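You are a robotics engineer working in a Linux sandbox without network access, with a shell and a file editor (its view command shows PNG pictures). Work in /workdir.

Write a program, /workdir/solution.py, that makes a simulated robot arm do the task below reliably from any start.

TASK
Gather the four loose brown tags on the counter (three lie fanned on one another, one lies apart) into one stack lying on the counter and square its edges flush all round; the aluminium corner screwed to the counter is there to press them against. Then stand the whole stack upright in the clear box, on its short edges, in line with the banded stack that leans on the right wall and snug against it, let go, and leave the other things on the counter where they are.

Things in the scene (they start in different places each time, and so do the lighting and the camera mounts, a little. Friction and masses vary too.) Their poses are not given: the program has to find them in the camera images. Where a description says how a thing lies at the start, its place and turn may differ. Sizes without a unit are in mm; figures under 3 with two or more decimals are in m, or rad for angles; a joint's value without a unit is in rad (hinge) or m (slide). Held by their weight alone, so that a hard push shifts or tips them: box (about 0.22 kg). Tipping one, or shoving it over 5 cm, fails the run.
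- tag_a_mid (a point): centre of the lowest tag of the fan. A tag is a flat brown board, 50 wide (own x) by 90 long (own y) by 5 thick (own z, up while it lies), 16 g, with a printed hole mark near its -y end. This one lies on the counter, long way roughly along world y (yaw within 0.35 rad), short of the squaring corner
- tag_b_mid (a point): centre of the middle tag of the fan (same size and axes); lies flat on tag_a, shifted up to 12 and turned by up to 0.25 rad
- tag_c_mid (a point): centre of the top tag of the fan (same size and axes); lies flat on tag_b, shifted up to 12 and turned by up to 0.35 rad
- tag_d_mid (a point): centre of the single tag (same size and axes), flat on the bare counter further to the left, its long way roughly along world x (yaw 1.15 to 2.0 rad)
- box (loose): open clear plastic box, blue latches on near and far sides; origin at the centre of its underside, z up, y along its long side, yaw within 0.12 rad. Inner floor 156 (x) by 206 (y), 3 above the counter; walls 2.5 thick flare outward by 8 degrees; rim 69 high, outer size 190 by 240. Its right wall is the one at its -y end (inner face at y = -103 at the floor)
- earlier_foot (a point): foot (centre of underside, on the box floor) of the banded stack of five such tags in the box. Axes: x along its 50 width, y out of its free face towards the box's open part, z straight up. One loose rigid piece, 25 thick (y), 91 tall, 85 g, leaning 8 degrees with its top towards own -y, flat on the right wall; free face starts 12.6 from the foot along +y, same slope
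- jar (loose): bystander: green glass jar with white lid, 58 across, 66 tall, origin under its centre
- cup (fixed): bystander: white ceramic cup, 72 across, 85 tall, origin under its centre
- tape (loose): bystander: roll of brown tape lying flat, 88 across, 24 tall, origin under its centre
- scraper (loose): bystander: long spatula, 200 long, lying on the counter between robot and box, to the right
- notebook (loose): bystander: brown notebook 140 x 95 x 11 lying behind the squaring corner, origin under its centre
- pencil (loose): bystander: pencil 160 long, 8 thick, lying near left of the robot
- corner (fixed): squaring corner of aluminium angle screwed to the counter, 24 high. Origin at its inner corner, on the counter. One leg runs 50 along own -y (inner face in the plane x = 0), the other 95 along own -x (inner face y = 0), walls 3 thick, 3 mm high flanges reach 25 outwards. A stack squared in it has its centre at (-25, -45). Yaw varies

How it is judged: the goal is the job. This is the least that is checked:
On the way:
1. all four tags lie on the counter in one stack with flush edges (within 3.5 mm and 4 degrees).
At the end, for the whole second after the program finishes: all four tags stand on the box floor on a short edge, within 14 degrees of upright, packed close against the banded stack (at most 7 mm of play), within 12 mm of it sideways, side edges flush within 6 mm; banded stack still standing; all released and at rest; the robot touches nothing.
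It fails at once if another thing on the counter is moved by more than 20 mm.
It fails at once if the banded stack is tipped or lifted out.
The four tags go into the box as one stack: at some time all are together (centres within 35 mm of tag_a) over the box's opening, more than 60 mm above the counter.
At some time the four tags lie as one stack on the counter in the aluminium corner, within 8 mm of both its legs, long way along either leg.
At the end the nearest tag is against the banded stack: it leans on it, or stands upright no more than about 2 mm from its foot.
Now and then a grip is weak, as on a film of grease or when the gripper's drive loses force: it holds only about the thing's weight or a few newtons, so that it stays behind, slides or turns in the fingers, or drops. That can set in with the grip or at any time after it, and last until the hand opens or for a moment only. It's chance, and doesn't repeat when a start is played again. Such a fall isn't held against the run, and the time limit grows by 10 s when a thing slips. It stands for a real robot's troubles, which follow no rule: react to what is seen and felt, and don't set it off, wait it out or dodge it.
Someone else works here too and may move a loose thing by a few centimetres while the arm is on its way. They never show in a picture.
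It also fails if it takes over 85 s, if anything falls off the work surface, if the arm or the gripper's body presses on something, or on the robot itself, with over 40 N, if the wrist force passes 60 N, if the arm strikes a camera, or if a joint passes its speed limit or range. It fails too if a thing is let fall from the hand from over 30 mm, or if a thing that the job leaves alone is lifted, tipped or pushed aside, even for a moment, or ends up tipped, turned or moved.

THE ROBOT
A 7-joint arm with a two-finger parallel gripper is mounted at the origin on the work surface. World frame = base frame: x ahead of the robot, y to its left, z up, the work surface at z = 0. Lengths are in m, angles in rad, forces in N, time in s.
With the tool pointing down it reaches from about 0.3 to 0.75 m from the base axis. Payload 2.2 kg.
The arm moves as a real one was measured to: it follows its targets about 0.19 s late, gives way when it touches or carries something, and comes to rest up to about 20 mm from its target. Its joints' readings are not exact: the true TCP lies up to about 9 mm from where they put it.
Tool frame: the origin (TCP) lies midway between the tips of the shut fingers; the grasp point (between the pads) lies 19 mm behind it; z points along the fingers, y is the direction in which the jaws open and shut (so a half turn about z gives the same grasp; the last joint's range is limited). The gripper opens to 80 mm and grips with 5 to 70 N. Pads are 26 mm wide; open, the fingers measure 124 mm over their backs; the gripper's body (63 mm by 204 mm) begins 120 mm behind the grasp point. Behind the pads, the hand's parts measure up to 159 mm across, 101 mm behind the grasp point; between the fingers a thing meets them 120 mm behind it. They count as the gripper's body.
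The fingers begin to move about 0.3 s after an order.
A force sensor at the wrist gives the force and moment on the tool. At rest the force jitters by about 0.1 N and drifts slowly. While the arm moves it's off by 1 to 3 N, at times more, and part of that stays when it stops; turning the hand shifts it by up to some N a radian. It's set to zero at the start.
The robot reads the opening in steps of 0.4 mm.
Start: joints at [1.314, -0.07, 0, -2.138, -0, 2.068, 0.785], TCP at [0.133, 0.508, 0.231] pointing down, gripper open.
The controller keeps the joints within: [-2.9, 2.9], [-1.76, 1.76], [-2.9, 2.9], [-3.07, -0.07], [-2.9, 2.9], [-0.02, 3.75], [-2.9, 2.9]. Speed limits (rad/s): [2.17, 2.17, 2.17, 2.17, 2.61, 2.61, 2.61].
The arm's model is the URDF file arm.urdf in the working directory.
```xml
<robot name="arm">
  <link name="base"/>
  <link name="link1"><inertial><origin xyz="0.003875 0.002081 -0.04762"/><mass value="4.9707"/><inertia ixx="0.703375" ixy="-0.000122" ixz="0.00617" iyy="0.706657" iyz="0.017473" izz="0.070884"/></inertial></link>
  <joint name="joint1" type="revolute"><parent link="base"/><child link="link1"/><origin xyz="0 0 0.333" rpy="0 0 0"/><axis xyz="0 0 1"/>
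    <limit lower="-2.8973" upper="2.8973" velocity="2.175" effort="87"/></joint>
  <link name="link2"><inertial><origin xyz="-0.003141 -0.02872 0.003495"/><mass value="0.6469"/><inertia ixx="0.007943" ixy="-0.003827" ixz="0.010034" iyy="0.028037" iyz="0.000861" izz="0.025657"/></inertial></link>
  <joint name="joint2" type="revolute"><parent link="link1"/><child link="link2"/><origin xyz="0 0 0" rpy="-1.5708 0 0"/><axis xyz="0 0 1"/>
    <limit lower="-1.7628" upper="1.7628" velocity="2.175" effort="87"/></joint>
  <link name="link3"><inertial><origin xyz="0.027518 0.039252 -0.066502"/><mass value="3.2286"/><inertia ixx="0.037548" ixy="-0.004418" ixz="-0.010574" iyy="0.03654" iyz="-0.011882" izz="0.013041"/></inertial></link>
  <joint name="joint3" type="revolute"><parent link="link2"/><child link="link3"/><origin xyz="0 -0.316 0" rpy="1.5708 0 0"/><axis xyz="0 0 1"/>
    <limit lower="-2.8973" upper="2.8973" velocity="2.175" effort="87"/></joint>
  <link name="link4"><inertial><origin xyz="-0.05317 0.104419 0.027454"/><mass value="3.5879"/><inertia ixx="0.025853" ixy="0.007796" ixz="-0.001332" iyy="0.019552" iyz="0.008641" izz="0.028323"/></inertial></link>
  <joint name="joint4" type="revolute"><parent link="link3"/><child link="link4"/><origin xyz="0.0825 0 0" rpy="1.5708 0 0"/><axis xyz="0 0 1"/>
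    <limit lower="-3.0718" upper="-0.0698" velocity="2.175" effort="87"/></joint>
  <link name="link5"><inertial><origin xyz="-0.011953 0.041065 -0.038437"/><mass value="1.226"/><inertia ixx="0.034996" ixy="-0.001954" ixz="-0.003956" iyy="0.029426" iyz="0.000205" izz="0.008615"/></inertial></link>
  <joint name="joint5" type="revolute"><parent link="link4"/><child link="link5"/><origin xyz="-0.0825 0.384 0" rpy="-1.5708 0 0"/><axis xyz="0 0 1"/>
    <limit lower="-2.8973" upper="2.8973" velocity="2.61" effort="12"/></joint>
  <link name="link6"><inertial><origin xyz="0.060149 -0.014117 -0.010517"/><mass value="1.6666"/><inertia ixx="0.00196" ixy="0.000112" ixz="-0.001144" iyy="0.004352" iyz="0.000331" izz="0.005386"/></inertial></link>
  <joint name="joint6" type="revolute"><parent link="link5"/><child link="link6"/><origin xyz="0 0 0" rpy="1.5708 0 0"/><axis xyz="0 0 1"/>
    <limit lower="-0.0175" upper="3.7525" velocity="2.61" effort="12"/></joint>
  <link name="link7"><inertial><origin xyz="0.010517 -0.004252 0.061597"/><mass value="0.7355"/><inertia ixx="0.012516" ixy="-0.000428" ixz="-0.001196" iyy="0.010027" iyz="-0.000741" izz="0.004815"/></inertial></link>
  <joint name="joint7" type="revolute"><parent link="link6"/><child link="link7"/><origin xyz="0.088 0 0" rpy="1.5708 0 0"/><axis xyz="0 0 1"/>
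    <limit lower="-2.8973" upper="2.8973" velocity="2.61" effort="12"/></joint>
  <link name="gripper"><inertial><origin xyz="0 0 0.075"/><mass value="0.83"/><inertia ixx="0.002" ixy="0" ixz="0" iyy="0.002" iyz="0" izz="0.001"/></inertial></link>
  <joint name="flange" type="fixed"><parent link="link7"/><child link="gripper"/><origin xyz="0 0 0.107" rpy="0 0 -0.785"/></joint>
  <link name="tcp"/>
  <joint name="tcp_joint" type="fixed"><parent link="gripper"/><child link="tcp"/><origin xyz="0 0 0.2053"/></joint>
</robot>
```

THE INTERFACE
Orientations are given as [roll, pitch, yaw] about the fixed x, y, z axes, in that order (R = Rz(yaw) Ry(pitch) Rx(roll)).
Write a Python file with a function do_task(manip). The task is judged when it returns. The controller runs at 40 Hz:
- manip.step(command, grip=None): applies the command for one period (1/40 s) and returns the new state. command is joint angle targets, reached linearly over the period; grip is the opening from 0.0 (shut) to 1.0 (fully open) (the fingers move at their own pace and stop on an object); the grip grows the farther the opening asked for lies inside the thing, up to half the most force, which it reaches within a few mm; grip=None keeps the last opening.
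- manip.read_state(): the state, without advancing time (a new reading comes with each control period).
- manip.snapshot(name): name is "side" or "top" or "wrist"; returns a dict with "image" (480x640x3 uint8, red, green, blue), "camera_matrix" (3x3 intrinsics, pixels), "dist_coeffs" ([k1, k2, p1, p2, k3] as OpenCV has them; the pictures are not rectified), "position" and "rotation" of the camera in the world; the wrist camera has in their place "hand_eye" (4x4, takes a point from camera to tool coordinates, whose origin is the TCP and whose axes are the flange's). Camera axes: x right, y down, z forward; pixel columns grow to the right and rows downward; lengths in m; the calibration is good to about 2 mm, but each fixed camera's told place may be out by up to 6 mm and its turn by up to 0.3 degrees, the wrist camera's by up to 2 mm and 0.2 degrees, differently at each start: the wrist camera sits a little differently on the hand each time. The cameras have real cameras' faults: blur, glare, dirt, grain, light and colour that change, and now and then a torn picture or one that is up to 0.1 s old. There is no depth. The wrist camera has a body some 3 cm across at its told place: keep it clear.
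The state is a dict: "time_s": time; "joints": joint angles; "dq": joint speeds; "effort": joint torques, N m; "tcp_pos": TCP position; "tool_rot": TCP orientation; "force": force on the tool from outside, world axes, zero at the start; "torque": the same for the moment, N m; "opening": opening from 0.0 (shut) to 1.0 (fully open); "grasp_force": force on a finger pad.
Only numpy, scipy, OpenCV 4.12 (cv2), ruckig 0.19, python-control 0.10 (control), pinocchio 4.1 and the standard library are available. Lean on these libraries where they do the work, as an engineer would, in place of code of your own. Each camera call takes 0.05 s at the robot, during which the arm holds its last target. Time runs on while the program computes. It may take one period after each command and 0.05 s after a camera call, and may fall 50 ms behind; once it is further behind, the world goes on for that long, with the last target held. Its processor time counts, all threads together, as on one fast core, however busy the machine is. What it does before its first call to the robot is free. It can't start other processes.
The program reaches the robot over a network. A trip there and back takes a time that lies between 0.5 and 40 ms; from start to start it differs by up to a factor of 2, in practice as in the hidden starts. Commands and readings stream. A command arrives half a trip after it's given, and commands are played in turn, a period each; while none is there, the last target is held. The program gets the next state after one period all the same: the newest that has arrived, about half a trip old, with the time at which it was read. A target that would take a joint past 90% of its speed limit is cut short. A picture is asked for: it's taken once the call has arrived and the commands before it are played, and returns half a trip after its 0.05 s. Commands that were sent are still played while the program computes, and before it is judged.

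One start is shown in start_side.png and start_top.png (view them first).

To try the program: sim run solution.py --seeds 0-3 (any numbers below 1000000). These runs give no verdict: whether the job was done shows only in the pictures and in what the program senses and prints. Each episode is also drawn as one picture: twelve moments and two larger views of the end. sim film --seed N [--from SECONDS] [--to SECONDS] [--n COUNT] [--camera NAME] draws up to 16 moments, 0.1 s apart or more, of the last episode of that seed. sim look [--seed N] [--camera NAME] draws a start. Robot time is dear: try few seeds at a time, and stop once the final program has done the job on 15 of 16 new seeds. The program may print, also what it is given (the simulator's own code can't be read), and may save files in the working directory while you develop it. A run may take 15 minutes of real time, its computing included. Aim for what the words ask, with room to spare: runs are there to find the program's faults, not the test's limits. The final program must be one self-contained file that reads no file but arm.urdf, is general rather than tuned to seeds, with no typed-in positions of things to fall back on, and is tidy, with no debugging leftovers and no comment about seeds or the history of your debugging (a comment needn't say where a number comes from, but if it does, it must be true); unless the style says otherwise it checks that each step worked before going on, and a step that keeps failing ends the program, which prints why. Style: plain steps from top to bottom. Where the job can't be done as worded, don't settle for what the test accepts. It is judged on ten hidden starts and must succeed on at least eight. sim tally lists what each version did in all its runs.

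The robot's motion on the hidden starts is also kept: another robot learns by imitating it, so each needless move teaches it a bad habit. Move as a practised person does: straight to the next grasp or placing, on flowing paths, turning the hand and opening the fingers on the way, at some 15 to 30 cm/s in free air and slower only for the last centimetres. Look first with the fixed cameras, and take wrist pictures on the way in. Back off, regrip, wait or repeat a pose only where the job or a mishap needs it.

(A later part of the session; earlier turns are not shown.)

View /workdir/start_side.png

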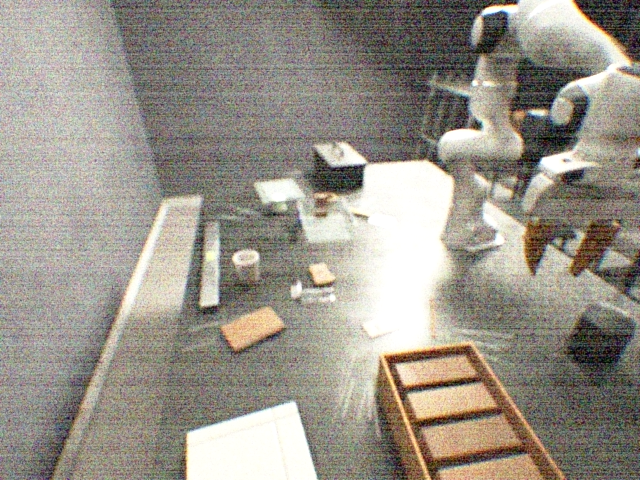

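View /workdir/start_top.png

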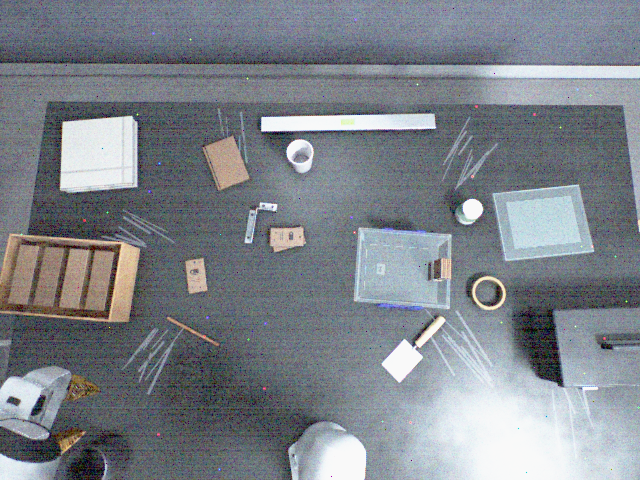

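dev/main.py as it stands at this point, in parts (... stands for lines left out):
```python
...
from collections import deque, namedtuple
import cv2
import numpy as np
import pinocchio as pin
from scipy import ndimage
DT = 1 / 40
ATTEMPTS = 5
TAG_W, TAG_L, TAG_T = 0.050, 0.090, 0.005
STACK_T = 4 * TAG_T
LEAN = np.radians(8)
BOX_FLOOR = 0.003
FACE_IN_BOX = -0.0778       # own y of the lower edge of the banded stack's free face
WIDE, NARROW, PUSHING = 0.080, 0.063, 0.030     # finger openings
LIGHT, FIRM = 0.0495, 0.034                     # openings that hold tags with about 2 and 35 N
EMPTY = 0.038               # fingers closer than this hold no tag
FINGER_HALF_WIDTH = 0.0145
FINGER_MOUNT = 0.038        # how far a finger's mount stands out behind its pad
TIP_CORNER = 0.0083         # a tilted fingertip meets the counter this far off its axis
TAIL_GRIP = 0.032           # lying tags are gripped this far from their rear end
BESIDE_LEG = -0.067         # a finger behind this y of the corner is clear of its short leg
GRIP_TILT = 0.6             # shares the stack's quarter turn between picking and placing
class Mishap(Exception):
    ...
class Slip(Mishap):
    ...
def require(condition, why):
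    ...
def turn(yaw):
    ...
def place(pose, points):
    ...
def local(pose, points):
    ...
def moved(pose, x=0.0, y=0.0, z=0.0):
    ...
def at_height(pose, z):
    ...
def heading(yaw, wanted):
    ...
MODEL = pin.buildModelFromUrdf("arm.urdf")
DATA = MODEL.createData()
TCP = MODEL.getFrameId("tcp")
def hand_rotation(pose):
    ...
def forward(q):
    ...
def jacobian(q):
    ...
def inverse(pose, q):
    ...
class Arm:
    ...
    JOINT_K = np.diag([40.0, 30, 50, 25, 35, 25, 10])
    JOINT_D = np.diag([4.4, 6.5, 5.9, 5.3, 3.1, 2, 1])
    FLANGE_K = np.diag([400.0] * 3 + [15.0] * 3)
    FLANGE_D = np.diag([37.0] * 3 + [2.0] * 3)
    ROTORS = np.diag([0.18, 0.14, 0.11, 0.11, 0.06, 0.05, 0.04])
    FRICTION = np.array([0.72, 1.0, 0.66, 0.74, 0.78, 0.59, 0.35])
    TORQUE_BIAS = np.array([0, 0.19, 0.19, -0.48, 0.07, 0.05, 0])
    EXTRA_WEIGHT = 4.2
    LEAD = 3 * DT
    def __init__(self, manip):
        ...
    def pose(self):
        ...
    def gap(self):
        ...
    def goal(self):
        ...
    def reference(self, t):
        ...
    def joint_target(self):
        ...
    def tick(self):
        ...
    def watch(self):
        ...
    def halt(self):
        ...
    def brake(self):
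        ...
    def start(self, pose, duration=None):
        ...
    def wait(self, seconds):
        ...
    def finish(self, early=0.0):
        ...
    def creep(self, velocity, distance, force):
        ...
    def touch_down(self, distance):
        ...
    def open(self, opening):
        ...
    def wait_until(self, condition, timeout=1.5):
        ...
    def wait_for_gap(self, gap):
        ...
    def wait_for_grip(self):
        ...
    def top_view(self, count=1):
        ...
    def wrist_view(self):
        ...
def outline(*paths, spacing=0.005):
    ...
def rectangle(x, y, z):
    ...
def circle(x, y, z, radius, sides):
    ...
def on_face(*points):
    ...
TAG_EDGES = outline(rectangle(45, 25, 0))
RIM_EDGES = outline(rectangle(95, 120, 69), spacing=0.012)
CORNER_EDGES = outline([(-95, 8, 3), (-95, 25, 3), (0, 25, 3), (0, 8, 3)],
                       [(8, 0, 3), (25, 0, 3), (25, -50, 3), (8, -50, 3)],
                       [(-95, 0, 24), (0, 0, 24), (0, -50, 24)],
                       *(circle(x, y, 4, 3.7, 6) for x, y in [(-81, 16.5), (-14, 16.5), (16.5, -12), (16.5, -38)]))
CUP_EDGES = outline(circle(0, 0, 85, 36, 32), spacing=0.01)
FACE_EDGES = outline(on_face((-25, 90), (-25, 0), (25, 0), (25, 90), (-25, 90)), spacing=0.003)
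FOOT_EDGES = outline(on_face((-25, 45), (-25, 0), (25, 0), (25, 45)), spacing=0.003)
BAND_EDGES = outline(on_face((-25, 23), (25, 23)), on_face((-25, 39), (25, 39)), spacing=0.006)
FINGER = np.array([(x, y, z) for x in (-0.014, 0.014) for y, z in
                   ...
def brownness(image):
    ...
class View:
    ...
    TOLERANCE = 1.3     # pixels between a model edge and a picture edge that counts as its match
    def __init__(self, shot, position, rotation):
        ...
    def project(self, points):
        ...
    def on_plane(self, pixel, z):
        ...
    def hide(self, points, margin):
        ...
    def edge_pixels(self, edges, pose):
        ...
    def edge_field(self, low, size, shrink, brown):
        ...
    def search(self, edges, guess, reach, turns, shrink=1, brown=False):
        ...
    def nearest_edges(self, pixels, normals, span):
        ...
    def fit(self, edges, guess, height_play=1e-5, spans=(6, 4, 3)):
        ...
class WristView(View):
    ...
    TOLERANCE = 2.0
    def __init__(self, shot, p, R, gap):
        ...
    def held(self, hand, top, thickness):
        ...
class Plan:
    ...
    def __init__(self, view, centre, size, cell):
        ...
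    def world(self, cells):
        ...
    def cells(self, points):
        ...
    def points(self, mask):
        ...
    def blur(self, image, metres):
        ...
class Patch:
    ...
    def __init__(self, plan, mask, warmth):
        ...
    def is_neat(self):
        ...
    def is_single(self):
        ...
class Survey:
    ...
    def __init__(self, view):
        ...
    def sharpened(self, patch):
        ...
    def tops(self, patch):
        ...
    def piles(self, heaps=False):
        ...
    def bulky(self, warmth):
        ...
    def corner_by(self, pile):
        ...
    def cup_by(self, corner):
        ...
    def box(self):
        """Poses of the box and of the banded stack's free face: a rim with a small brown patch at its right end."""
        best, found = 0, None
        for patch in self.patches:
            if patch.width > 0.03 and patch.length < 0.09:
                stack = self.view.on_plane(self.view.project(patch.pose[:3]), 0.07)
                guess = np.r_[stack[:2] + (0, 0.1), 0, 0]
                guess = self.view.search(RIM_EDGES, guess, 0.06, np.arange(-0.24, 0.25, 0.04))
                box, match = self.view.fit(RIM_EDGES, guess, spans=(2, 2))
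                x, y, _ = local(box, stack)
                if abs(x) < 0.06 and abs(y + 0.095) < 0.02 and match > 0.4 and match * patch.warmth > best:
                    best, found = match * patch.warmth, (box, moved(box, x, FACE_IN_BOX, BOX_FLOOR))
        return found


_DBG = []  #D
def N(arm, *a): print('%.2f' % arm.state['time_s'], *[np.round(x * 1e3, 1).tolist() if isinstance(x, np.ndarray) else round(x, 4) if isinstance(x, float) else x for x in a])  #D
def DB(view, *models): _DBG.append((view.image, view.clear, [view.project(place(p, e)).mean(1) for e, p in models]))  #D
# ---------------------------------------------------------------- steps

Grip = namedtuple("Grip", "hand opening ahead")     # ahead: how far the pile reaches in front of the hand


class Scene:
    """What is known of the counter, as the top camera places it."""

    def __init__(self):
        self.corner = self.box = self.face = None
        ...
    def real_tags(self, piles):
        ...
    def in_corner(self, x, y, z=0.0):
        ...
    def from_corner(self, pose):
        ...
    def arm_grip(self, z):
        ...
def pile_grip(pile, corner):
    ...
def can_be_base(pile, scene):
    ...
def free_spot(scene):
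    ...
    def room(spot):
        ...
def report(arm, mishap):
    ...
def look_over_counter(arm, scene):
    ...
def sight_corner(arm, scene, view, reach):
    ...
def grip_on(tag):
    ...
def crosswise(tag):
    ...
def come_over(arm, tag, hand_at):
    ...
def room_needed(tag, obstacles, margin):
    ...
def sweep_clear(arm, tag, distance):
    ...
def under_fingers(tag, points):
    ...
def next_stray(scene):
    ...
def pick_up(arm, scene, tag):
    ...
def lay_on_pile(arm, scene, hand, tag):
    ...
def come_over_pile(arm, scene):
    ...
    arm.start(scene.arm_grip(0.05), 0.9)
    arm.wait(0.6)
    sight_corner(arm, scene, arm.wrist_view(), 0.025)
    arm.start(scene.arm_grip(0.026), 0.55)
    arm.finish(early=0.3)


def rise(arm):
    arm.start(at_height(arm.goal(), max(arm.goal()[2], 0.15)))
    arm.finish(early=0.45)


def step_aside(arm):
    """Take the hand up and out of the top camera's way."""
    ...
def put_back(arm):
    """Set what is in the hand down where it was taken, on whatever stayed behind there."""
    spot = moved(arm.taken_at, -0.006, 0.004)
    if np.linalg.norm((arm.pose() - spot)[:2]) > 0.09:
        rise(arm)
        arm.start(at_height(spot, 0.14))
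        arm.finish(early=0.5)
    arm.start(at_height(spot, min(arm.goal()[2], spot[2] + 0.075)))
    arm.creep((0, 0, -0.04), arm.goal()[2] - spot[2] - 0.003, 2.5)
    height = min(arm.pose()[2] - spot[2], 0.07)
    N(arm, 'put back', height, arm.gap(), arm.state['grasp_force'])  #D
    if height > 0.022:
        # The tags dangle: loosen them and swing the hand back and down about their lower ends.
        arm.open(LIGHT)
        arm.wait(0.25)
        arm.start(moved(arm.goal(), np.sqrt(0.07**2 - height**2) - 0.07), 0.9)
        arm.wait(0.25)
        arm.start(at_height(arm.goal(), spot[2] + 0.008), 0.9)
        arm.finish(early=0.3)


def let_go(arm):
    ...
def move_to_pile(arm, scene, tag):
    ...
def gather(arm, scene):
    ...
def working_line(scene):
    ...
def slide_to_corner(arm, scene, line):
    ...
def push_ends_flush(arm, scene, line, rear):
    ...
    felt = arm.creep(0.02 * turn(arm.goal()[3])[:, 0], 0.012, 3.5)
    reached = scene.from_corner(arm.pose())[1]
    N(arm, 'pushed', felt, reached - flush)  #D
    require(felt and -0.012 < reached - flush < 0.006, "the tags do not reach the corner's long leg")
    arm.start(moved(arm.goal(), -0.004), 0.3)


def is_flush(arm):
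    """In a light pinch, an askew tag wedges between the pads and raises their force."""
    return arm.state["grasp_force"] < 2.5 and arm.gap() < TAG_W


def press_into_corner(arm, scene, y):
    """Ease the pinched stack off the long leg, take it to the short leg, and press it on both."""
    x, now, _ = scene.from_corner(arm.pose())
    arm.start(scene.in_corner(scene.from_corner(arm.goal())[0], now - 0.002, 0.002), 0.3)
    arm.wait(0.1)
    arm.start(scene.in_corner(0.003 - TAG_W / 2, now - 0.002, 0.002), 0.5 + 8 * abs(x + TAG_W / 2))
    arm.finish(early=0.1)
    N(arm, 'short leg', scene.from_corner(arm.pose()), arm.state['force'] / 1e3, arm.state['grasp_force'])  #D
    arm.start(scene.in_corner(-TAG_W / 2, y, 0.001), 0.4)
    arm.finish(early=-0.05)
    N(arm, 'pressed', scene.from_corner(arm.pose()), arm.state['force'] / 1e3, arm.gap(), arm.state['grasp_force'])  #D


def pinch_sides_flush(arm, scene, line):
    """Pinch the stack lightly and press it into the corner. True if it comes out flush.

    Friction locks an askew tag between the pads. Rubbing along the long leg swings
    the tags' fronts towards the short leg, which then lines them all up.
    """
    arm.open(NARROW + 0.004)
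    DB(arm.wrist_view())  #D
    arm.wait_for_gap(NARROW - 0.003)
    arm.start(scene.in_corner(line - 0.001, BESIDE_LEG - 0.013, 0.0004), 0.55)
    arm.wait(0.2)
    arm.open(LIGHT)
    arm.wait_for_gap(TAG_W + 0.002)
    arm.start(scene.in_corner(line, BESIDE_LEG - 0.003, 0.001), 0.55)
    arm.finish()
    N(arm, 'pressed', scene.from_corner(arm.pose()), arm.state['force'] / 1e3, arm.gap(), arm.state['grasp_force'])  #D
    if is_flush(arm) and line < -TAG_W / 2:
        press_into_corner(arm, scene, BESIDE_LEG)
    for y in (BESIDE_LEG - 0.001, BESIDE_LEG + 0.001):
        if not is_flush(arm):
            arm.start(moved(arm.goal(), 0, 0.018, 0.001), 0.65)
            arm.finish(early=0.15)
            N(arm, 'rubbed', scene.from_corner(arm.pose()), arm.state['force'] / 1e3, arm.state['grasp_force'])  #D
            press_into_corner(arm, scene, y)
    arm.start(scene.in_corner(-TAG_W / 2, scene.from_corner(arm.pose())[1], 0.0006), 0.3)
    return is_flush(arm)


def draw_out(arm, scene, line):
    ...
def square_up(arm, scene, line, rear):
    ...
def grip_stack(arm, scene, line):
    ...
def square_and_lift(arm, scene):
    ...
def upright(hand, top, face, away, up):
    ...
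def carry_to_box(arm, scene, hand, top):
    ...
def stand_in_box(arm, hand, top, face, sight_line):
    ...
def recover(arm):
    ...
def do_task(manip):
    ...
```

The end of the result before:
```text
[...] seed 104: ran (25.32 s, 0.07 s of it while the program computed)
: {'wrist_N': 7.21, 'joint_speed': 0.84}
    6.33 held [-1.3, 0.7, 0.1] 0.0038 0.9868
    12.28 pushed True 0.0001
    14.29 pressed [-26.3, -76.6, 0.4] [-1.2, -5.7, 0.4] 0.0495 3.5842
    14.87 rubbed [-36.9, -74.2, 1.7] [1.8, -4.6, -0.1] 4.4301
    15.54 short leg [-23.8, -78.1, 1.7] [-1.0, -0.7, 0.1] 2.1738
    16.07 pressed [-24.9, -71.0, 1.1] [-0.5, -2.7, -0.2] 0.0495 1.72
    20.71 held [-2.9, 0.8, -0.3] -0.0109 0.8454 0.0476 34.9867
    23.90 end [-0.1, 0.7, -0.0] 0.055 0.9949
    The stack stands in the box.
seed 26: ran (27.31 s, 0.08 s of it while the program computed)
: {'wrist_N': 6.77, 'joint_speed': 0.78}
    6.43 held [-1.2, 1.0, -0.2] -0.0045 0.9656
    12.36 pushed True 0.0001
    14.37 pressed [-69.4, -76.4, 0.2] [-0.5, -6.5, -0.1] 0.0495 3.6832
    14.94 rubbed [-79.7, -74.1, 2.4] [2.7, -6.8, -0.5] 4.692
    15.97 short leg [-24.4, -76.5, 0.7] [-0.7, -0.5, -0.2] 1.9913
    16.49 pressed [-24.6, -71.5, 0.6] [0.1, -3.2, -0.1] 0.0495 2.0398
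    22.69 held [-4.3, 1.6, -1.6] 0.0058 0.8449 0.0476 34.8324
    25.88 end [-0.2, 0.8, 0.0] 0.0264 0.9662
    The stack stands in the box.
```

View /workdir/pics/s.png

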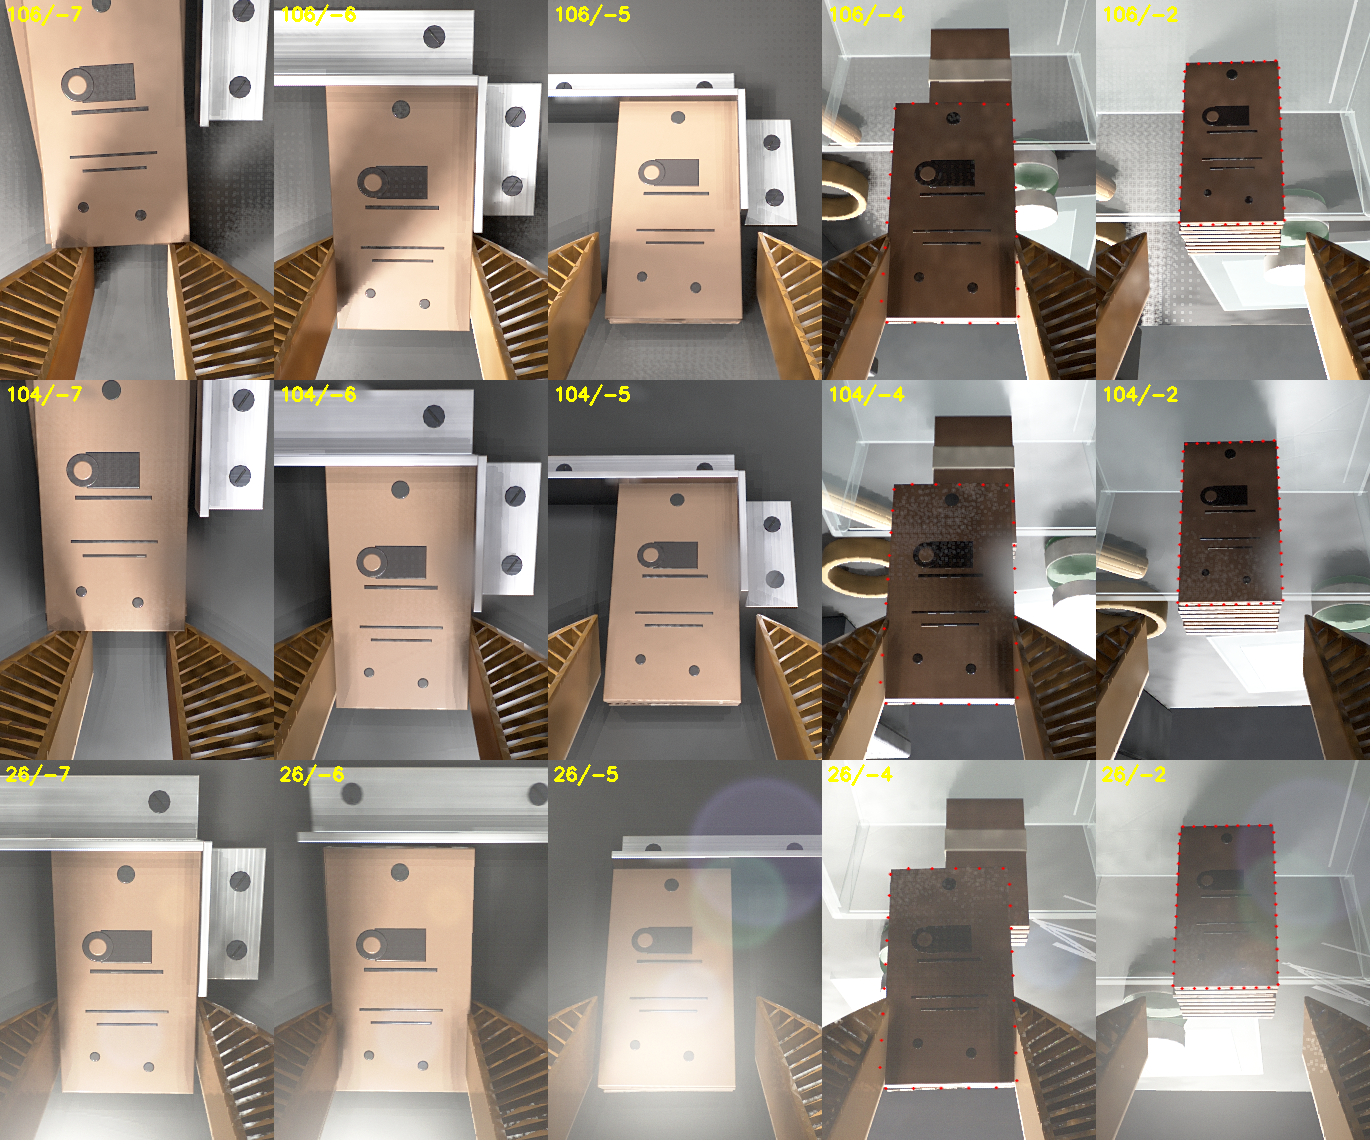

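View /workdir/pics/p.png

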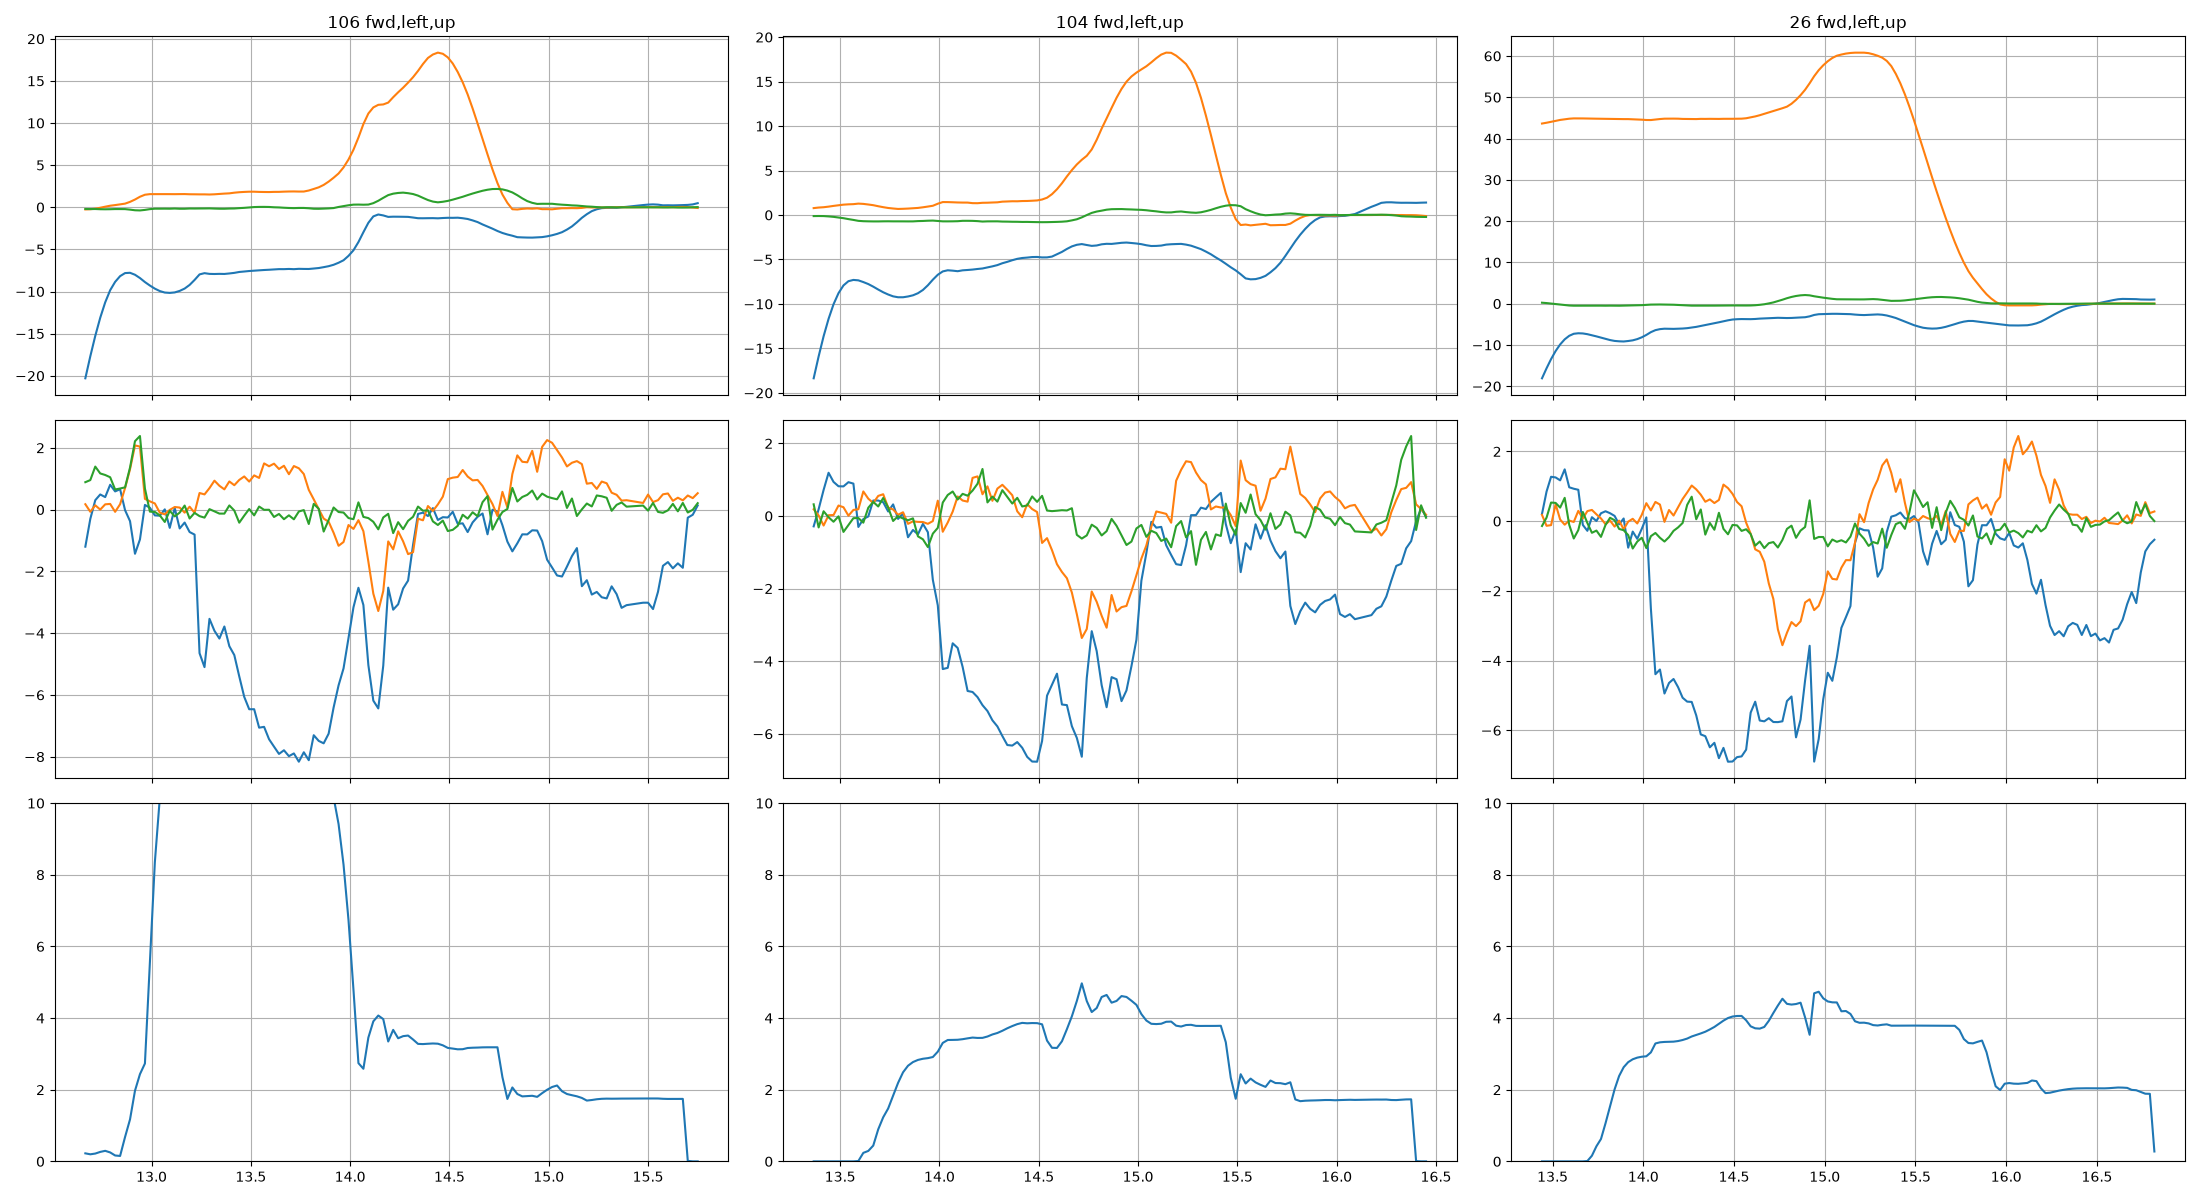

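```bash
cd /workdir && cat > dev/e6.py <<'EOF'
exec(open('dev/ed.py').read())
rep('''def is_flush(arm):
    """In a light pinch, an askew tag wedges between the pads and raises their force."""
    return arm.state["grasp_force"] < 2.5 and arm.gap() < TAG_W
''','''def is_flush(arm, most_force=2.5):
    """In a light pinch, an askew tag wedges between the pads and raises their force."""
    return arm.state["grasp_force"] < most_force and arm.gap() < TAG_W
''')
between('''    if is_flush(arm) and line < -TAG_W / 2:''','''    arm.start(scene.in_corner(-TAG_W / 2, scene.from_corner(arm.pose())[1], 0.0006), 0.3)''','''    if not is_flush(arm, 1.85):
        rub_along_leg(arm)
        press_into_corner(arm, scene, BESIDE_LEG - 0.001)
    elif line < -TAG_W / 2:
        press_into_corner(arm, scene, BESIDE_LEG - 0.001)
    if not is_flush(arm):
        rub_along_leg(arm)
        press_into_corner(arm, scene, BESIDE_LEG + 0.001)
''')
rep('''def press_into_corner(''','''def rub_along_leg(arm):
    """Rub the pinched stack along the long leg, so that the tags' fronts swing towards the short leg."""
    arm.start(moved(arm.goal(), 0, 0.018, 0.001), 0.65)
    arm.finish(early=0.15)


def press_into_corner(''')
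rep('''    """Pinch the stack lightly and press it into the corner. True if it comes out flush.

    Friction locks an askew tag between the pads. Rubbing along the long leg swings
    the tags' fronts towards the short leg, which then lines them all up.
    """''','''    """Pinch the stack lightly and press it into the corner. True if it comes out flush.

    Friction locks an askew tag between the pads, so the short leg has to line it up.
    """''')
rep('''def rise(arm):
    arm.start(at_height(arm.goal(), max(arm.goal()[2], 0.15)))''','''def rise(arm, height=0.15):
    arm.start(at_height(arm.goal(), max(arm.goal()[2], height)))''')
rep('''        rise(arm)
        arm.start(at_height(spot, 0.14))''','''        rise(arm, 0.18)
        arm.start(at_height(spot, 0.16))''')
rep('''        return found


_DBG = []  #D''','''        return found


# ---------------------------------------------------------------- steps

_DBG = []  #D''')
rep('''#D
# ---------------------------------------------------------------- steps

Grip''','''#D
Grip''')
save()
EOF
python3 dev/e6.py; grep -v '#D$' dev/main.py > solution.py; python3 -m pyflakes solution.py 2>&1 | head; sed -n '/^# -* steps/,$p' solution.py
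```

```text
solution.py:850:5: local variable 'top' is assigned to but never used
# ---------------------------------------------------------------- steps

Grip = namedtuple("Grip", "hand opening ahead")     # ahead: how far the pile reaches in front of the hand


class Scene:
    """What is known of the counter, as the top camera places it."""

    def __init__(self):
        self.corner = self.box = self.face = None
        self.offset = np.zeros(4)   # from the top camera's pose of the corner to the arm's
        self.pile = None            # the pile on which the others are gathered
        self.grip = None            # how to take that pile
        self.strays = []
        self.lookalikes = []        # places of other things that pass for tags
        self.obstacles = None       # points of tall things
        self.tried = []             # hand poses at which strays have been reached for

    def real_tags(self, piles):
        return [pile for pile in piles if pile.match > 0.9
                or all(np.linalg.norm(pile.pose[:3] - at) > 0.025 for at in self.lookalikes)]

    def in_corner(self, x, y, z=0.0):
        """The arm's hand pose at a point of the corner's frame, heading into the long leg."""
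        return np.r_[moved(self.corner + self.offset, x, y, z), 0] + (0, 0, 0, np.pi / 2, 0)

    def from_corner(self, pose):
        """Where one of the arm's poses is in the corner's frame."""
        return local(self.corner + self.offset, pose[:3])

    def arm_grip(self, z):
        """The grip on the pile in the arm's own readings, z above the counter."""
        x, y, _ = local(self.corner, self.grip.hand[:3])
        return self.in_corner(x, y, z) + (0, 0, 0, self.grip.hand[3] - self.corner[3] - np.pi / 2, 0)


def pile_grip(pile, corner):
    """A grip across a pile's rear half, turned so that the pile is narrow there."""
    options = []
    for change in np.arange(-0.12, 0.13, 0.04):
        frame = np.r_[pile.pose[:3], heading(pile.pose[3], corner[3] + np.pi / 2) + change]
        x, y, _ = local(frame, pile.points).T
        along = np.partition(x, 60)[60] - 0.002 + TAIL_GRIP
        beside, ahead, _ = local(corner, place(frame, (along, 0, 0)))
        if beside > -0.058:
            along -= max(ahead - BESIDE_LEG + 0.003, 0)
        across = y[np.abs(x - along) < FINGER_HALF_WIDTH]
        hand = np.r_[moved(frame, along, (across.min() + across.max()) / 2), 0]
        grip = Grip(hand, np.clip(np.ptp(across) + 0.014, NARROW, WIDE), x.max() - along)
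        options.append((np.ptp(across) + 0.05 * abs(change), grip))
    return min(options, key=lambda option: option[0])[1]


def can_be_base(pile, scene):
    """A neat pile on the corner's open side, from where it can be slid in."""
    x, y, _ = local(scene.corner, pile.pose[:3])
    askew = heading(pile.pose[3] - scene.corner[3] - np.pi / 2, 0)
    return (pile.is_neat() and -0.16 < x < (-0.015 if y > -0.11 else 0.03) and -0.16 < y < -0.035 and abs(askew) < 0.8
            and np.linalg.norm(scene.obstacles - pile.pose[:3], axis=1).min() > 0.06)


def free_spot(scene):
    """The grip for a new pile on the corner's open side, as far as needed from other things."""
    taken = np.vstack([scene.obstacles] + [pile.points for pile in scene.strays])

    def room(spot):
        x, y, _ = local(moved(scene.corner, *spot), taken).T
        return min(np.maximum(np.abs(x) - 0.05, np.abs(y) - 0.055).min(), 0.01)

    spots = [(x, y) for x in (-0.075, -0.11, -0.15, -0.19) for y in (-0.075, -0.11, -0.15)]
    x, y = max(spots, key=room)
    hand = np.r_[moved(scene.corner, x, y + TAIL_GRIP - TAG_L / 2), 0] + (0, 0, 0, np.pi / 2, 0)
    return Grip(hand, NARROW, TAG_L - TAIL_GRIP + 0.01)


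def report(arm, mishap):
    print(f"At {arm.state['time_s']:.1f} s: {mishap}.")


def look_over_counter(arm, scene):
    """Find the tags, the corner, the box and tall things beside them with the top camera."""
    first = scene.corner is None
    survey = Survey(arm.top_view(2))
    piles = survey.piles(heaps=not first)
    box = survey.box()
    require(box or not first, "the box with the banded stack is not seen")
    scene.box, scene.face = box or (scene.box, scene.face)
    if first:
        require(len(piles) >= 2, "the fan and the single tag are not both seen")
        corner, match = max(map(survey.corner_by, piles[:2]), key=lambda found: found[1])
        require(match > 0.7, "the squaring corner is not seen")
        scene.corner, piles = corner, piles[:2]
        scene.lookalikes = [patch.pose[:3] for patch in survey.patches
                            if min(np.linalg.norm((patch.pose - pile.pose)[:2]) for pile in piles) > 0.02]
    piles = scene.real_tags(piles)
    require(piles, "no loose tags are seen")
    tall = [place(scene.box, RIM_EDGES[:, 0]), place(scene.face, FACE_EDGES[:, 0]), survey.bulky(piles[0].warmth),
            survey.cup_by(scene.corner)]
    scene.obstacles = np.vstack(tall) * (1, 1, 0)
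    bases = [pile for pile in piles if can_be_base(pile, scene)]
    scene.pile = min(bases, key=lambda pile: np.linalg.norm((pile.pose - scene.corner)[:2]), default=None)
    scene.strays = [pile for pile in piles if pile is not scene.pile]
    scene.grip = pile_grip(scene.pile, scene.corner) if scene.pile else free_spot(scene)


def sight_corner(arm, scene, view, reach):
    """Tie the arm's readings to the top camera by the corner, as a wrist picture shows it."""
    guess = view.search(CORNER_EDGES, scene.corner + scene.offset, reach, (-0.04, 0, 0.04), 2)
    corner, match = view.fit(CORNER_EDGES, guess, 0.002)
    if match > 0.55:
        scene.offset[[0, 1, 3]] = (corner - scene.corner)[[0, 1, 3]]
    return match > 0.55


def grip_on(tag):
    return np.r_[moved(tag, TAIL_GRIP - TAG_L / 2), 0]


def crosswise(tag):
    """Hand pose at a tag's middle with the jaws along its length."""
    return np.r_[tag[:3], heading(tag[3] + np.pi / 2, np.pi / 2), 0]


def come_over(arm, tag, hand_at):
    """Bring the hand down towards a lying tag and find it with the wrist camera on the way."""
    way = hand_at(tag) - arm.goal()
    if np.linalg.norm(way[:2]) > 0.08 or abs(way[3]) > 0.8:
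        arm.start(at_height(hand_at(tag), 0.12))
        arm.finish(early=0.6)
    arm.start(at_height(hand_at(tag), 0.05), 0.9)
    arm.finish(early=0.45)
    for _ in range(3):
        view = arm.wrist_view()
        guess = view.search(TAG_EDGES, tag, 0.055, np.arange(-0.45, 0.46, 0.075), 3)
        seen, match = view.fit(TAG_EDGES, guess, 0.008)
        if match > 0.6:
            near = np.linalg.norm((seen - tag)[:2]) < 0.02
            tag = seen
            if near:
                return tag
            arm.start(at_height(hand_at(tag), 0.05))
        arm.finish(early=0.1)
    raise Mishap("the tag is not seen under the hand")


def room_needed(tag, obstacles, margin):
    """How far along its own y a tag has to move for the fingers' mounts to clear tall things."""
    x, y, _ = local(grip_on(tag), obstacles).T
    reach = NARROW / 2 + FINGER_MOUNT + margin
    y = y[(np.abs(x) < FINGER_HALF_WIDTH + margin) & (np.abs(y) < reach)]
    if len(y) == 0:
        return 0.0
    nearest = y[np.abs(y).argmin()]
    return nearest - np.sign(nearest) * (reach + 0.01)


def sweep_clear(arm, tag, distance):
    """Push a tag sideways, out from beside something tall, with the fingers' narrow side."""
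    arm.open(PUSHING)
    tag = come_over(arm, tag, crosswise)
    way = np.sign(distance) * turn(tag[3])[:, 1]
    behind = crosswise(tag) - np.r_[way * (TAG_W / 2 + FINGER_HALF_WIDTH + 0.004), 0, 0]
    behind[4] = -0.12 * way @ turn(behind[3])[:, 0]
    arm.start(at_height(behind, arm.goal()[2] - 0.02), 0.7)
    arm.wait(0.4)
    arm.start(moved(behind, z=0.003), 0.6)
    arm.touch_down(0.025)
    arm.start(arm.goal() + np.r_[way * (abs(distance) + 0.005), 0, 0], 0.7)
    arm.finish(early=0.15)
    arm.start(at_height(arm.goal() - np.r_[way * 0.003, 0, 0], 0.06), 0.7)
    arm.wait(0.3)
    arm.open(NARROW)
    tag = moved(tag, 0, distance)
    arm.start(at_height(grip_on(tag), 0.08))
    arm.finish(early=0.6)
    return tag


def under_fingers(tag, points):
    """How many of the points lie where the open fingers come down beside a tag."""
    x, y, _ = local(grip_on(tag), points).T
    return np.sum((np.abs(x) < FINGER_HALF_WIDTH) & (np.abs(np.abs(y) - NARROW / 2 - 0.002) < 0.006))


def next_stray(scene):
    """Strike the stray tag that is easiest to grip off the list. Its pose heads away from the end to grip."""
    walls = place(scene.corner, CORNER_EDGES[:, 0])
    options = []
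    for stray in scene.strays:
        for index, (top, match) in enumerate(stray.tops):
            usual = heading(top[3], 0.6)
            for yaw in (usual, usual + np.pi if usual < 0.6 else usual - np.pi):
                tag = np.r_[top[:2], TAG_T, yaw]
                cost = 2 * (1 - match) + 0.1 * (yaw != usual)
                cost += 0.2 * under_fingers(tag, walls)
                if not stray.is_neat():
                    cost += 0.005 * under_fingers(tag, stray.points) + bool(room_needed(tag, scene.obstacles, 0.005))
                    cost += sum(np.linalg.norm((grip_on(tag) - hand)[:2]) < 0.012 for hand in scene.tried)
                if -1.3 < yaw < 3.4:
                    options.append((cost, stray, index, tag))
    _, stray, index, tag = min(options, key=lambda option: option[0])
    del stray.tops[index]
    scene.tried.append(grip_on(tag))
    return tag


def pick_up(arm, scene, tag):
    """Grip a tag across its rear half. Gives the hand's pose and the tag's."""
    distance = room_needed(tag, scene.obstacles, 0.005)
    if not distance:
        arm.open(NARROW)
        expected, tag = tag, come_over(arm, tag, grip_on)
        if np.linalg.norm((tag - expected)[:2]) > 0.012:
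            distance = room_needed(tag, scene.obstacles, 0.008)
    if distance:
        tag = come_over(arm, sweep_clear(arm, tag, distance), grip_on)
    arm.start(moved(grip_on(tag), z=0.002), 0.7)
    arm.touch_down(0.03)
    arm.open(FIRM)
    if scene.pile:
        for pile in Survey(arm.top_view()).piles():
            if np.linalg.norm((pile.pose - scene.pile.pose)[:2]) < 0.06 and can_be_base(pile, scene):
                scene.grip = pile_grip(pile, scene.corner)
    arm.wait_for_grip()
    hand = arm.pose()
    count = max(1, int((tag[2] - hand[2] + 0.0005) / TAG_T))
    return hand, moved(hand[:4], TAG_L / 2 - TAIL_GRIP, 0, count * TAG_T)


def lay_on_pile(arm, scene, hand, tag):
    """Carry what is in the hand to the pile, set it on top and let go."""
    scene.offset[2] = scene.offset[2] or hand[2]
    past_box = hand[1] < scene.grip.hand[1]
    height = 0.115 if past_box else 0.07
    arm.start(moved(arm.goal(), z=height), 1.0 if past_box else 0.8)
    arm.wait(0.6 if past_box else 0.25)
    arm.start(scene.arm_grip(height))
    arm.finish(early=0.5)
    arm.start(scene.arm_grip(0.045), 0.7)
    arm.wait(0.45)
    for _ in range(2):
        view = arm.wrist_view()
        seen, match = view.held(hand, tag, tag[2] - hand[2])
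        level = match > 0.6 and abs(seen[2] - tag[2]) < 0.008
        if level and (sight_corner(arm, scene, view, 0.025) or not scene.pile):
            break
        arm.finish()
    else:
        raise Mishap("the corner is not seen from the hand" if level else "the tag has turned in the fingers")
    arm.start(scene.arm_grip(0.021), 0.55)
    top = arm.touch_down(0.03)
    arm.open(scene.grip.opening)
    arm.wait_for_gap(scene.grip.opening - 0.008)


def come_over_pile(arm, scene):
    """Bring the open, empty hand to just above the pile."""
    arm.open(scene.grip.opening)
    arm.start(scene.arm_grip(0.11))
    arm.finish(early=0.6)
    arm.start(scene.arm_grip(0.05), 0.9)
    arm.wait(0.6)
    sight_corner(arm, scene, arm.wrist_view(), 0.025)
    arm.start(scene.arm_grip(0.026), 0.55)
    arm.finish(early=0.3)


def rise(arm, height=0.15):
    arm.start(at_height(arm.goal(), max(arm.goal()[2], height)))
    arm.finish(early=0.45)


def step_aside(arm):
    """Take the hand up and out of the top camera's way."""
    rise(arm)
    arm.start(arm.home)
    arm.finish(early=0.1)


def put_back(arm):
    """Set what is in the hand down where it was taken, on whatever stayed behind there."""
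    spot = moved(arm.taken_at, -0.006, 0.004)
    if np.linalg.norm((arm.pose() - spot)[:2]) > 0.09:
        rise(arm, 0.18)
        arm.start(at_height(spot, 0.16))
        arm.finish(early=0.5)
    arm.start(at_height(spot, min(arm.goal()[2], spot[2] + 0.075)))
    arm.creep((0, 0, -0.04), arm.goal()[2] - spot[2] - 0.003, 2.5)
    height = min(arm.pose()[2] - spot[2], 0.07)
    if height > 0.022:
        # The tags dangle: loosen them and swing the hand back and down about their lower ends.
        arm.open(LIGHT)
        arm.wait(0.25)
        arm.start(moved(arm.goal(), np.sqrt(0.07**2 - height**2) - 0.07), 0.9)
        arm.wait(0.25)
        arm.start(at_height(arm.goal(), spot[2] + 0.008), 0.9)
        arm.finish(early=0.3)


def let_go(arm):
    """Open the hand after a mishap without dropping anything."""
    arm.holding = False
    arm.start(moved(arm.goal(), z=0.001), 0.3)
    arm.finish()
    if arm.opening == FIRM and arm.gap() > EMPTY + 0.002 and arm.pose()[2] > arm.taken_at[2] + 0.008:
        put_back(arm)
    arm.open(max(NARROW, arm.gap()))
    arm.wait_until(lambda: arm.gap() > NARROW - 0.005)


def move_to_pile(arm, scene, tag):
    """Pick a tag up and lay it on the pile; one that slips on lifting is gripped again."""
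    for _ in range(3):
        try:
            return lay_on_pile(arm, scene, *pick_up(arm, scene, tag))
        except Slip as slip:
            report(arm, slip)
            let_go(arm)
            tag = at_height(moved(arm.taken_at[:4], TAG_L / 2 - TAIL_GRIP), TAG_T)
    raise Mishap("the tag keeps slipping")


def gather(arm, scene):
    """Lay every stray tag on the pile. Ends with the open hand just above the pile."""
    for _ in range(4):
        if not scene.strays:
            return come_over_pile(arm, scene)
        move_to_pile(arm, scene, next_stray(scene))
        while any(stray.tops for stray in scene.strays):
            rise(arm)
            move_to_pile(arm, scene, next_stray(scene))
        if all(stray.is_single() for stray in scene.strays):
            return
        step_aside(arm)
        look_over_counter(arm, scene)
    raise Mishap("the tags will not come together")


def working_line(scene):
    """The x of the corner's frame at which to square: at the short leg, unless something tall is in the way."""
    x, y, _ = local(scene.corner, scene.obstacles).T
    beside = (x > -0.04) & (y > -0.16) & (y < -0.045)
    room = x[beside].min(initial=1.0) - (NARROW / 2 + FINGER_MOUNT + 0.005)
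    return -TAG_W / 2 if room > -TAG_W / 2 - 0.001 else np.clip(room, -0.068, -TAG_W / 2 - 0.008)


def slide_to_corner(arm, scene, line):
    """Squeeze the pile's sides in line, slide it up to the corner and let go. Gives the y of its rear."""
    arm.start(scene.arm_grip(0.005), 0.5)
    floor = arm.touch_down(0.016)
    require(not scene.offset[2] or floor < scene.offset[2] + 0.0035, "a finger did not get down beside the pile")
    scene.offset[2] = floor
    arm.open(FIRM)
    arm.wait_for_grip()
    x, y, _ = scene.from_corner(arm.pose())
    arm.start(moved(arm.goal(), z=0.0015), 0.3)
    if x > -0.035 and y < -0.11:
        arm.start(scene.in_corner(-0.035, y, 0.0015))
        arm.finish(early=0.25)
    y = min(max(y, -scene.grip.ahead - 0.008), BESIDE_LEG - 0.003)
    arm.start(scene.in_corner(line - 0.002, y, 0.0015), max(0.9, 9 * abs(x - line)))
    arm.finish(early=0.25)
    arm.open(NARROW - 0.004)
    arm.finish(early=0.05)
    sight_corner(arm, scene, arm.wrist_view(), 0.01)
    arm.wait_for_gap(TAG_W + 0.002)
    return scene.from_corner(arm.pose())[1] - TAIL_GRIP


def push_ends_flush(arm, scene, line, rear):
    """Go round behind the pile and push all its tags up to the long leg."""
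    flush = -TAG_L - FINGER_HALF_WIDTH
    arm.start(scene.in_corner(line - 0.001, rear - FINGER_HALF_WIDTH - 0.006, 0.0007), 0.75 + arm.goal()[4] / 2)
    arm.finish(early=0.45)
    arm.open(PUSHING)
    arm.wait_for_gap(PUSHING + 0.008)
    arm.start(scene.in_corner(line, flush - 0.004, 0.0007), 0.7)
    felt = arm.creep(0.02 * turn(arm.goal()[3])[:, 0], 0.012, 3.5)
    reached = scene.from_corner(arm.pose())[1]
    require(felt and -0.012 < reached - flush < 0.006, "the tags do not reach the corner's long leg")
    arm.start(moved(arm.goal(), -0.004), 0.3)


def is_flush(arm, most_force=2.5):
    """In a light pinch, an askew tag wedges between the pads and raises their force."""
    return arm.state["grasp_force"] < most_force and arm.gap() < TAG_W


def rub_along_leg(arm):
    """Rub the pinched stack along the long leg, so that the tags' fronts swing towards the short leg."""
    arm.start(moved(arm.goal(), 0, 0.018, 0.001), 0.65)
    arm.finish(early=0.15)


def press_into_corner(arm, scene, y):
    """Ease the pinched stack off the long leg, take it to the short leg, and press it on both."""
    x, now, _ = scene.from_corner(arm.pose())
    arm.start(scene.in_corner(scene.from_corner(arm.goal())[0], now - 0.002, 0.002), 0.3)
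    arm.wait(0.1)
    arm.start(scene.in_corner(0.003 - TAG_W / 2, now - 0.002, 0.002), 0.5 + 8 * abs(x + TAG_W / 2))
    arm.finish(early=0.1)
    arm.start(scene.in_corner(-TAG_W / 2, y, 0.001), 0.4)
    arm.finish(early=-0.05)


def pinch_sides_flush(arm, scene, line):
    """Pinch the stack lightly and press it into the corner. True if it comes out flush.

    Friction locks an askew tag between the pads, so the short leg has to line it up.
    """
    arm.open(NARROW + 0.004)
    arm.wait_for_gap(NARROW - 0.003)
    arm.start(scene.in_corner(line - 0.001, BESIDE_LEG - 0.013, 0.0004), 0.55)
    arm.wait(0.2)
    arm.open(LIGHT)
    arm.wait_for_gap(TAG_W + 0.002)
    arm.start(scene.in_corner(line, BESIDE_LEG - 0.003, 0.001), 0.55)
    arm.finish()
    if not is_flush(arm, 1.85):
        rub_along_leg(arm)
        press_into_corner(arm, scene, BESIDE_LEG - 0.001)
    elif line < -TAG_W / 2:
        press_into_corner(arm, scene, BESIDE_LEG - 0.001)
    if not is_flush(arm):
        rub_along_leg(arm)
        press_into_corner(arm, scene, BESIDE_LEG + 0.001)
    arm.start(scene.in_corner(-TAG_W / 2, scene.from_corner(arm.pose())[1], 0.0006), 0.3)
    return is_flush(arm)


def draw_out(arm, scene, line):
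    """Let the stack settle in the corner, then slide it along the long leg to where the hand has room."""
    y = scene.from_corner(arm.goal())[1]
    arm.open(TAG_W + 0.004)
    arm.wait_for_gap(TAG_W + 0.003)
    arm.open(FIRM)
    arm.wait_for_grip()
    arm.start(scene.in_corner(line - 0.001, y - 0.001, 0.001), 0.8)
    arm.finish(early=0.25)


def square_up(arm, scene, line, rear):
    """Make the pile one flush stack in the corner. Ends with the fingers open beside its free end."""
    for _ in range(3):
        push_ends_flush(arm, scene, line, rear)
        flush = pinch_sides_flush(arm, scene, line)
        if line < -TAG_W / 2:
            draw_out(arm, scene, line)
        arm.open(NARROW)
        arm.wait_for_gap(TAG_W + 0.003)
        if flush:
            return
        rear = -TAG_L - 0.006
    raise Mishap("a tag stays askew in the stack")


def grip_stack(arm, scene, line):
    """Take the squared stack by its free end with the hand tilted. Gives the hand's pose and the top tag's."""
    lift = TIP_CORNER * np.sin(GRIP_TILT)
    arm.start(scene.in_corner(line - 0.001, BESIDE_LEG - 0.003, lift + 0.003) + (0, 0, 0, 0, GRIP_TILT))
    arm.finish(early=0.25)
    height = arm.touch_down(0.012)
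    require(height < scene.offset[2] + lift + 0.0022, "a finger did not get down beside the stack")
    arm.open(FIRM)
    arm.wait_for_grip()
    hand = arm.pose()
    return hand, at_height(moved(hand[:4], 0.022), scene.offset[2] + STACK_T)


def square_and_lift(arm, scene):
    """Square the pile and start lifting it; a stack that slips is squared again. Gives what grip_stack does."""
    line = working_line(scene)
    rear = slide_to_corner(arm, scene, line)
    for _ in range(3):
        square_up(arm, scene, line, rear)
        hand, top = grip_stack(arm, scene, line)
        try:
            arm.start(moved(arm.goal(), -0.008, 0.006, 0.17), 1.3)
            arm.wait(0.4)
            return hand, top
        except Slip as slip:
            report(arm, slip)
            let_go(arm)
            rear = -TAG_L - 0.018
    raise Mishap("the stack keeps slipping")


def upright(hand, top, face, away, up):
    """Hand pose that holds the stack leaning like the face, its foot away from and above the face's."""
    pose = np.r_[0, 0, 0, face[3] + np.pi / 2, hand[4] - np.pi / 2 + LEAN]
    foot = (place(top, (TAG_L / 2, 0, -STACK_T)) - hand[:3]) @ hand_rotation(hand)
    pose[:3] = place(face, (0, away, up)) - hand_rotation(pose) @ foot
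    return pose


def carry_to_box(arm, scene, hand, top):
    """Swing the stack upright over the box. Gives its top tag, the banded face and the line of sight to it."""
    face = scene.face + scene.offset * (0, 0, 1, 1)
    arm.start(upright(hand, top, face, 0.048, 0.105))
    arm.finish(early=0.15)
    left = scene.real_tags(Survey(arm.top_view()).piles())
    require(all(pile.pose[1] < scene.box[1] + 0.12 for pile in left), "a tag has stayed behind")
    for next_try in (0.0, 0.03, -0.06, 0.03):
        view = arm.wrist_view()
        held, match = view.held(hand, top, STACK_T)
        level = match > 0.6 and abs(held[2] - top[2]) < 0.006
        require(level or not next_try, "the stack has turned in the fingers")
        guess = view.search(np.vstack([FOOT_EDGES, BAND_EDGES]), face, 0.05, np.arange(-0.16, 0.17, 0.08), 2, brown=True)
        seen, match = view.fit(FOOT_EDGES, guess)
        if level and match > 0.8 and np.linalg.norm((seen - face)[:2]) < 0.022:
            return held, seen, seen[:3] - view.position
        face = seen if match > 0.8 else moved(face, 0, next_try)
        arm.start(upright(hand, top, face, 0.048, 0.105))
        arm.finish()
    raise Mishap("the banded stack is not seen from the hand")


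def stand_in_box(arm, hand, top, face, sight_line):
    """Set the stack on the box's floor, slide it snug, let go and check how it stands."""
    arm.start(upright(hand, top, face, 0.008, 0.008), 1.1)
    if arm.creep((0, 0, -0.022), 0.014, 3.2):
        # The floor's true height tells where along the line of sight the banded stack's foot is.
        error = arm.goal()[2] + 0.0008 - upright(hand, top, face, 0, 0)[2]
        face = face + np.r_[sight_line * error / sight_line[2], 0]
    arm.start(upright(hand, top, face, -0.0003, 0.0007), 0.6)
    arm.finish(early=0.2)
    arm.open(NARROW)
    arm.wait_for_gap(NARROW - 0.005)
    arm.start(upright(hand, top, face, 0.035, 0.05))
    arm.finish()
    expected = moved(face, 0, STACK_T / np.cos(LEAN))
    for _ in range(2):
        view = arm.wrist_view()
        seen, match = view.fit(FACE_EDGES, view.search(FACE_EDGES, expected, 0.007, [0], 2))
        if match > 0.55 and np.linalg.norm(seen[:2] - expected[:2]) < 0.007:
            return
    raise Mishap("the tags do not stand against the banded stack")


def recover(arm):
    """Empty the hand safely and get it out of the way."""
    if np.linalg.norm(arm.goal() - arm.home) > 0.01:
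        try:
            let_go(arm)
        except Mishap as mishap:
            report(arm, mishap)
            arm.open(NARROW)
        arm.guarded = False
        step_aside(arm)
        arm.guarded = True


def do_task(manip):
    arm, scene = Arm(manip), Scene()
    for _ in range(ATTEMPTS):
        try:
            look_over_counter(arm, scene)
            gather(arm, scene)
            hand, top = square_and_lift(arm, scene)
            top, face, sight_line = carry_to_box(arm, scene, hand, top)
            stand_in_box(arm, hand, top, face, sight_line)
            print("The stack stands in the box.")
            return
        except Mishap as mishap:
            report(arm, mishap)
            recover(arm)
    print(f"Gave up after {ATTEMPTS} attempts.")
```

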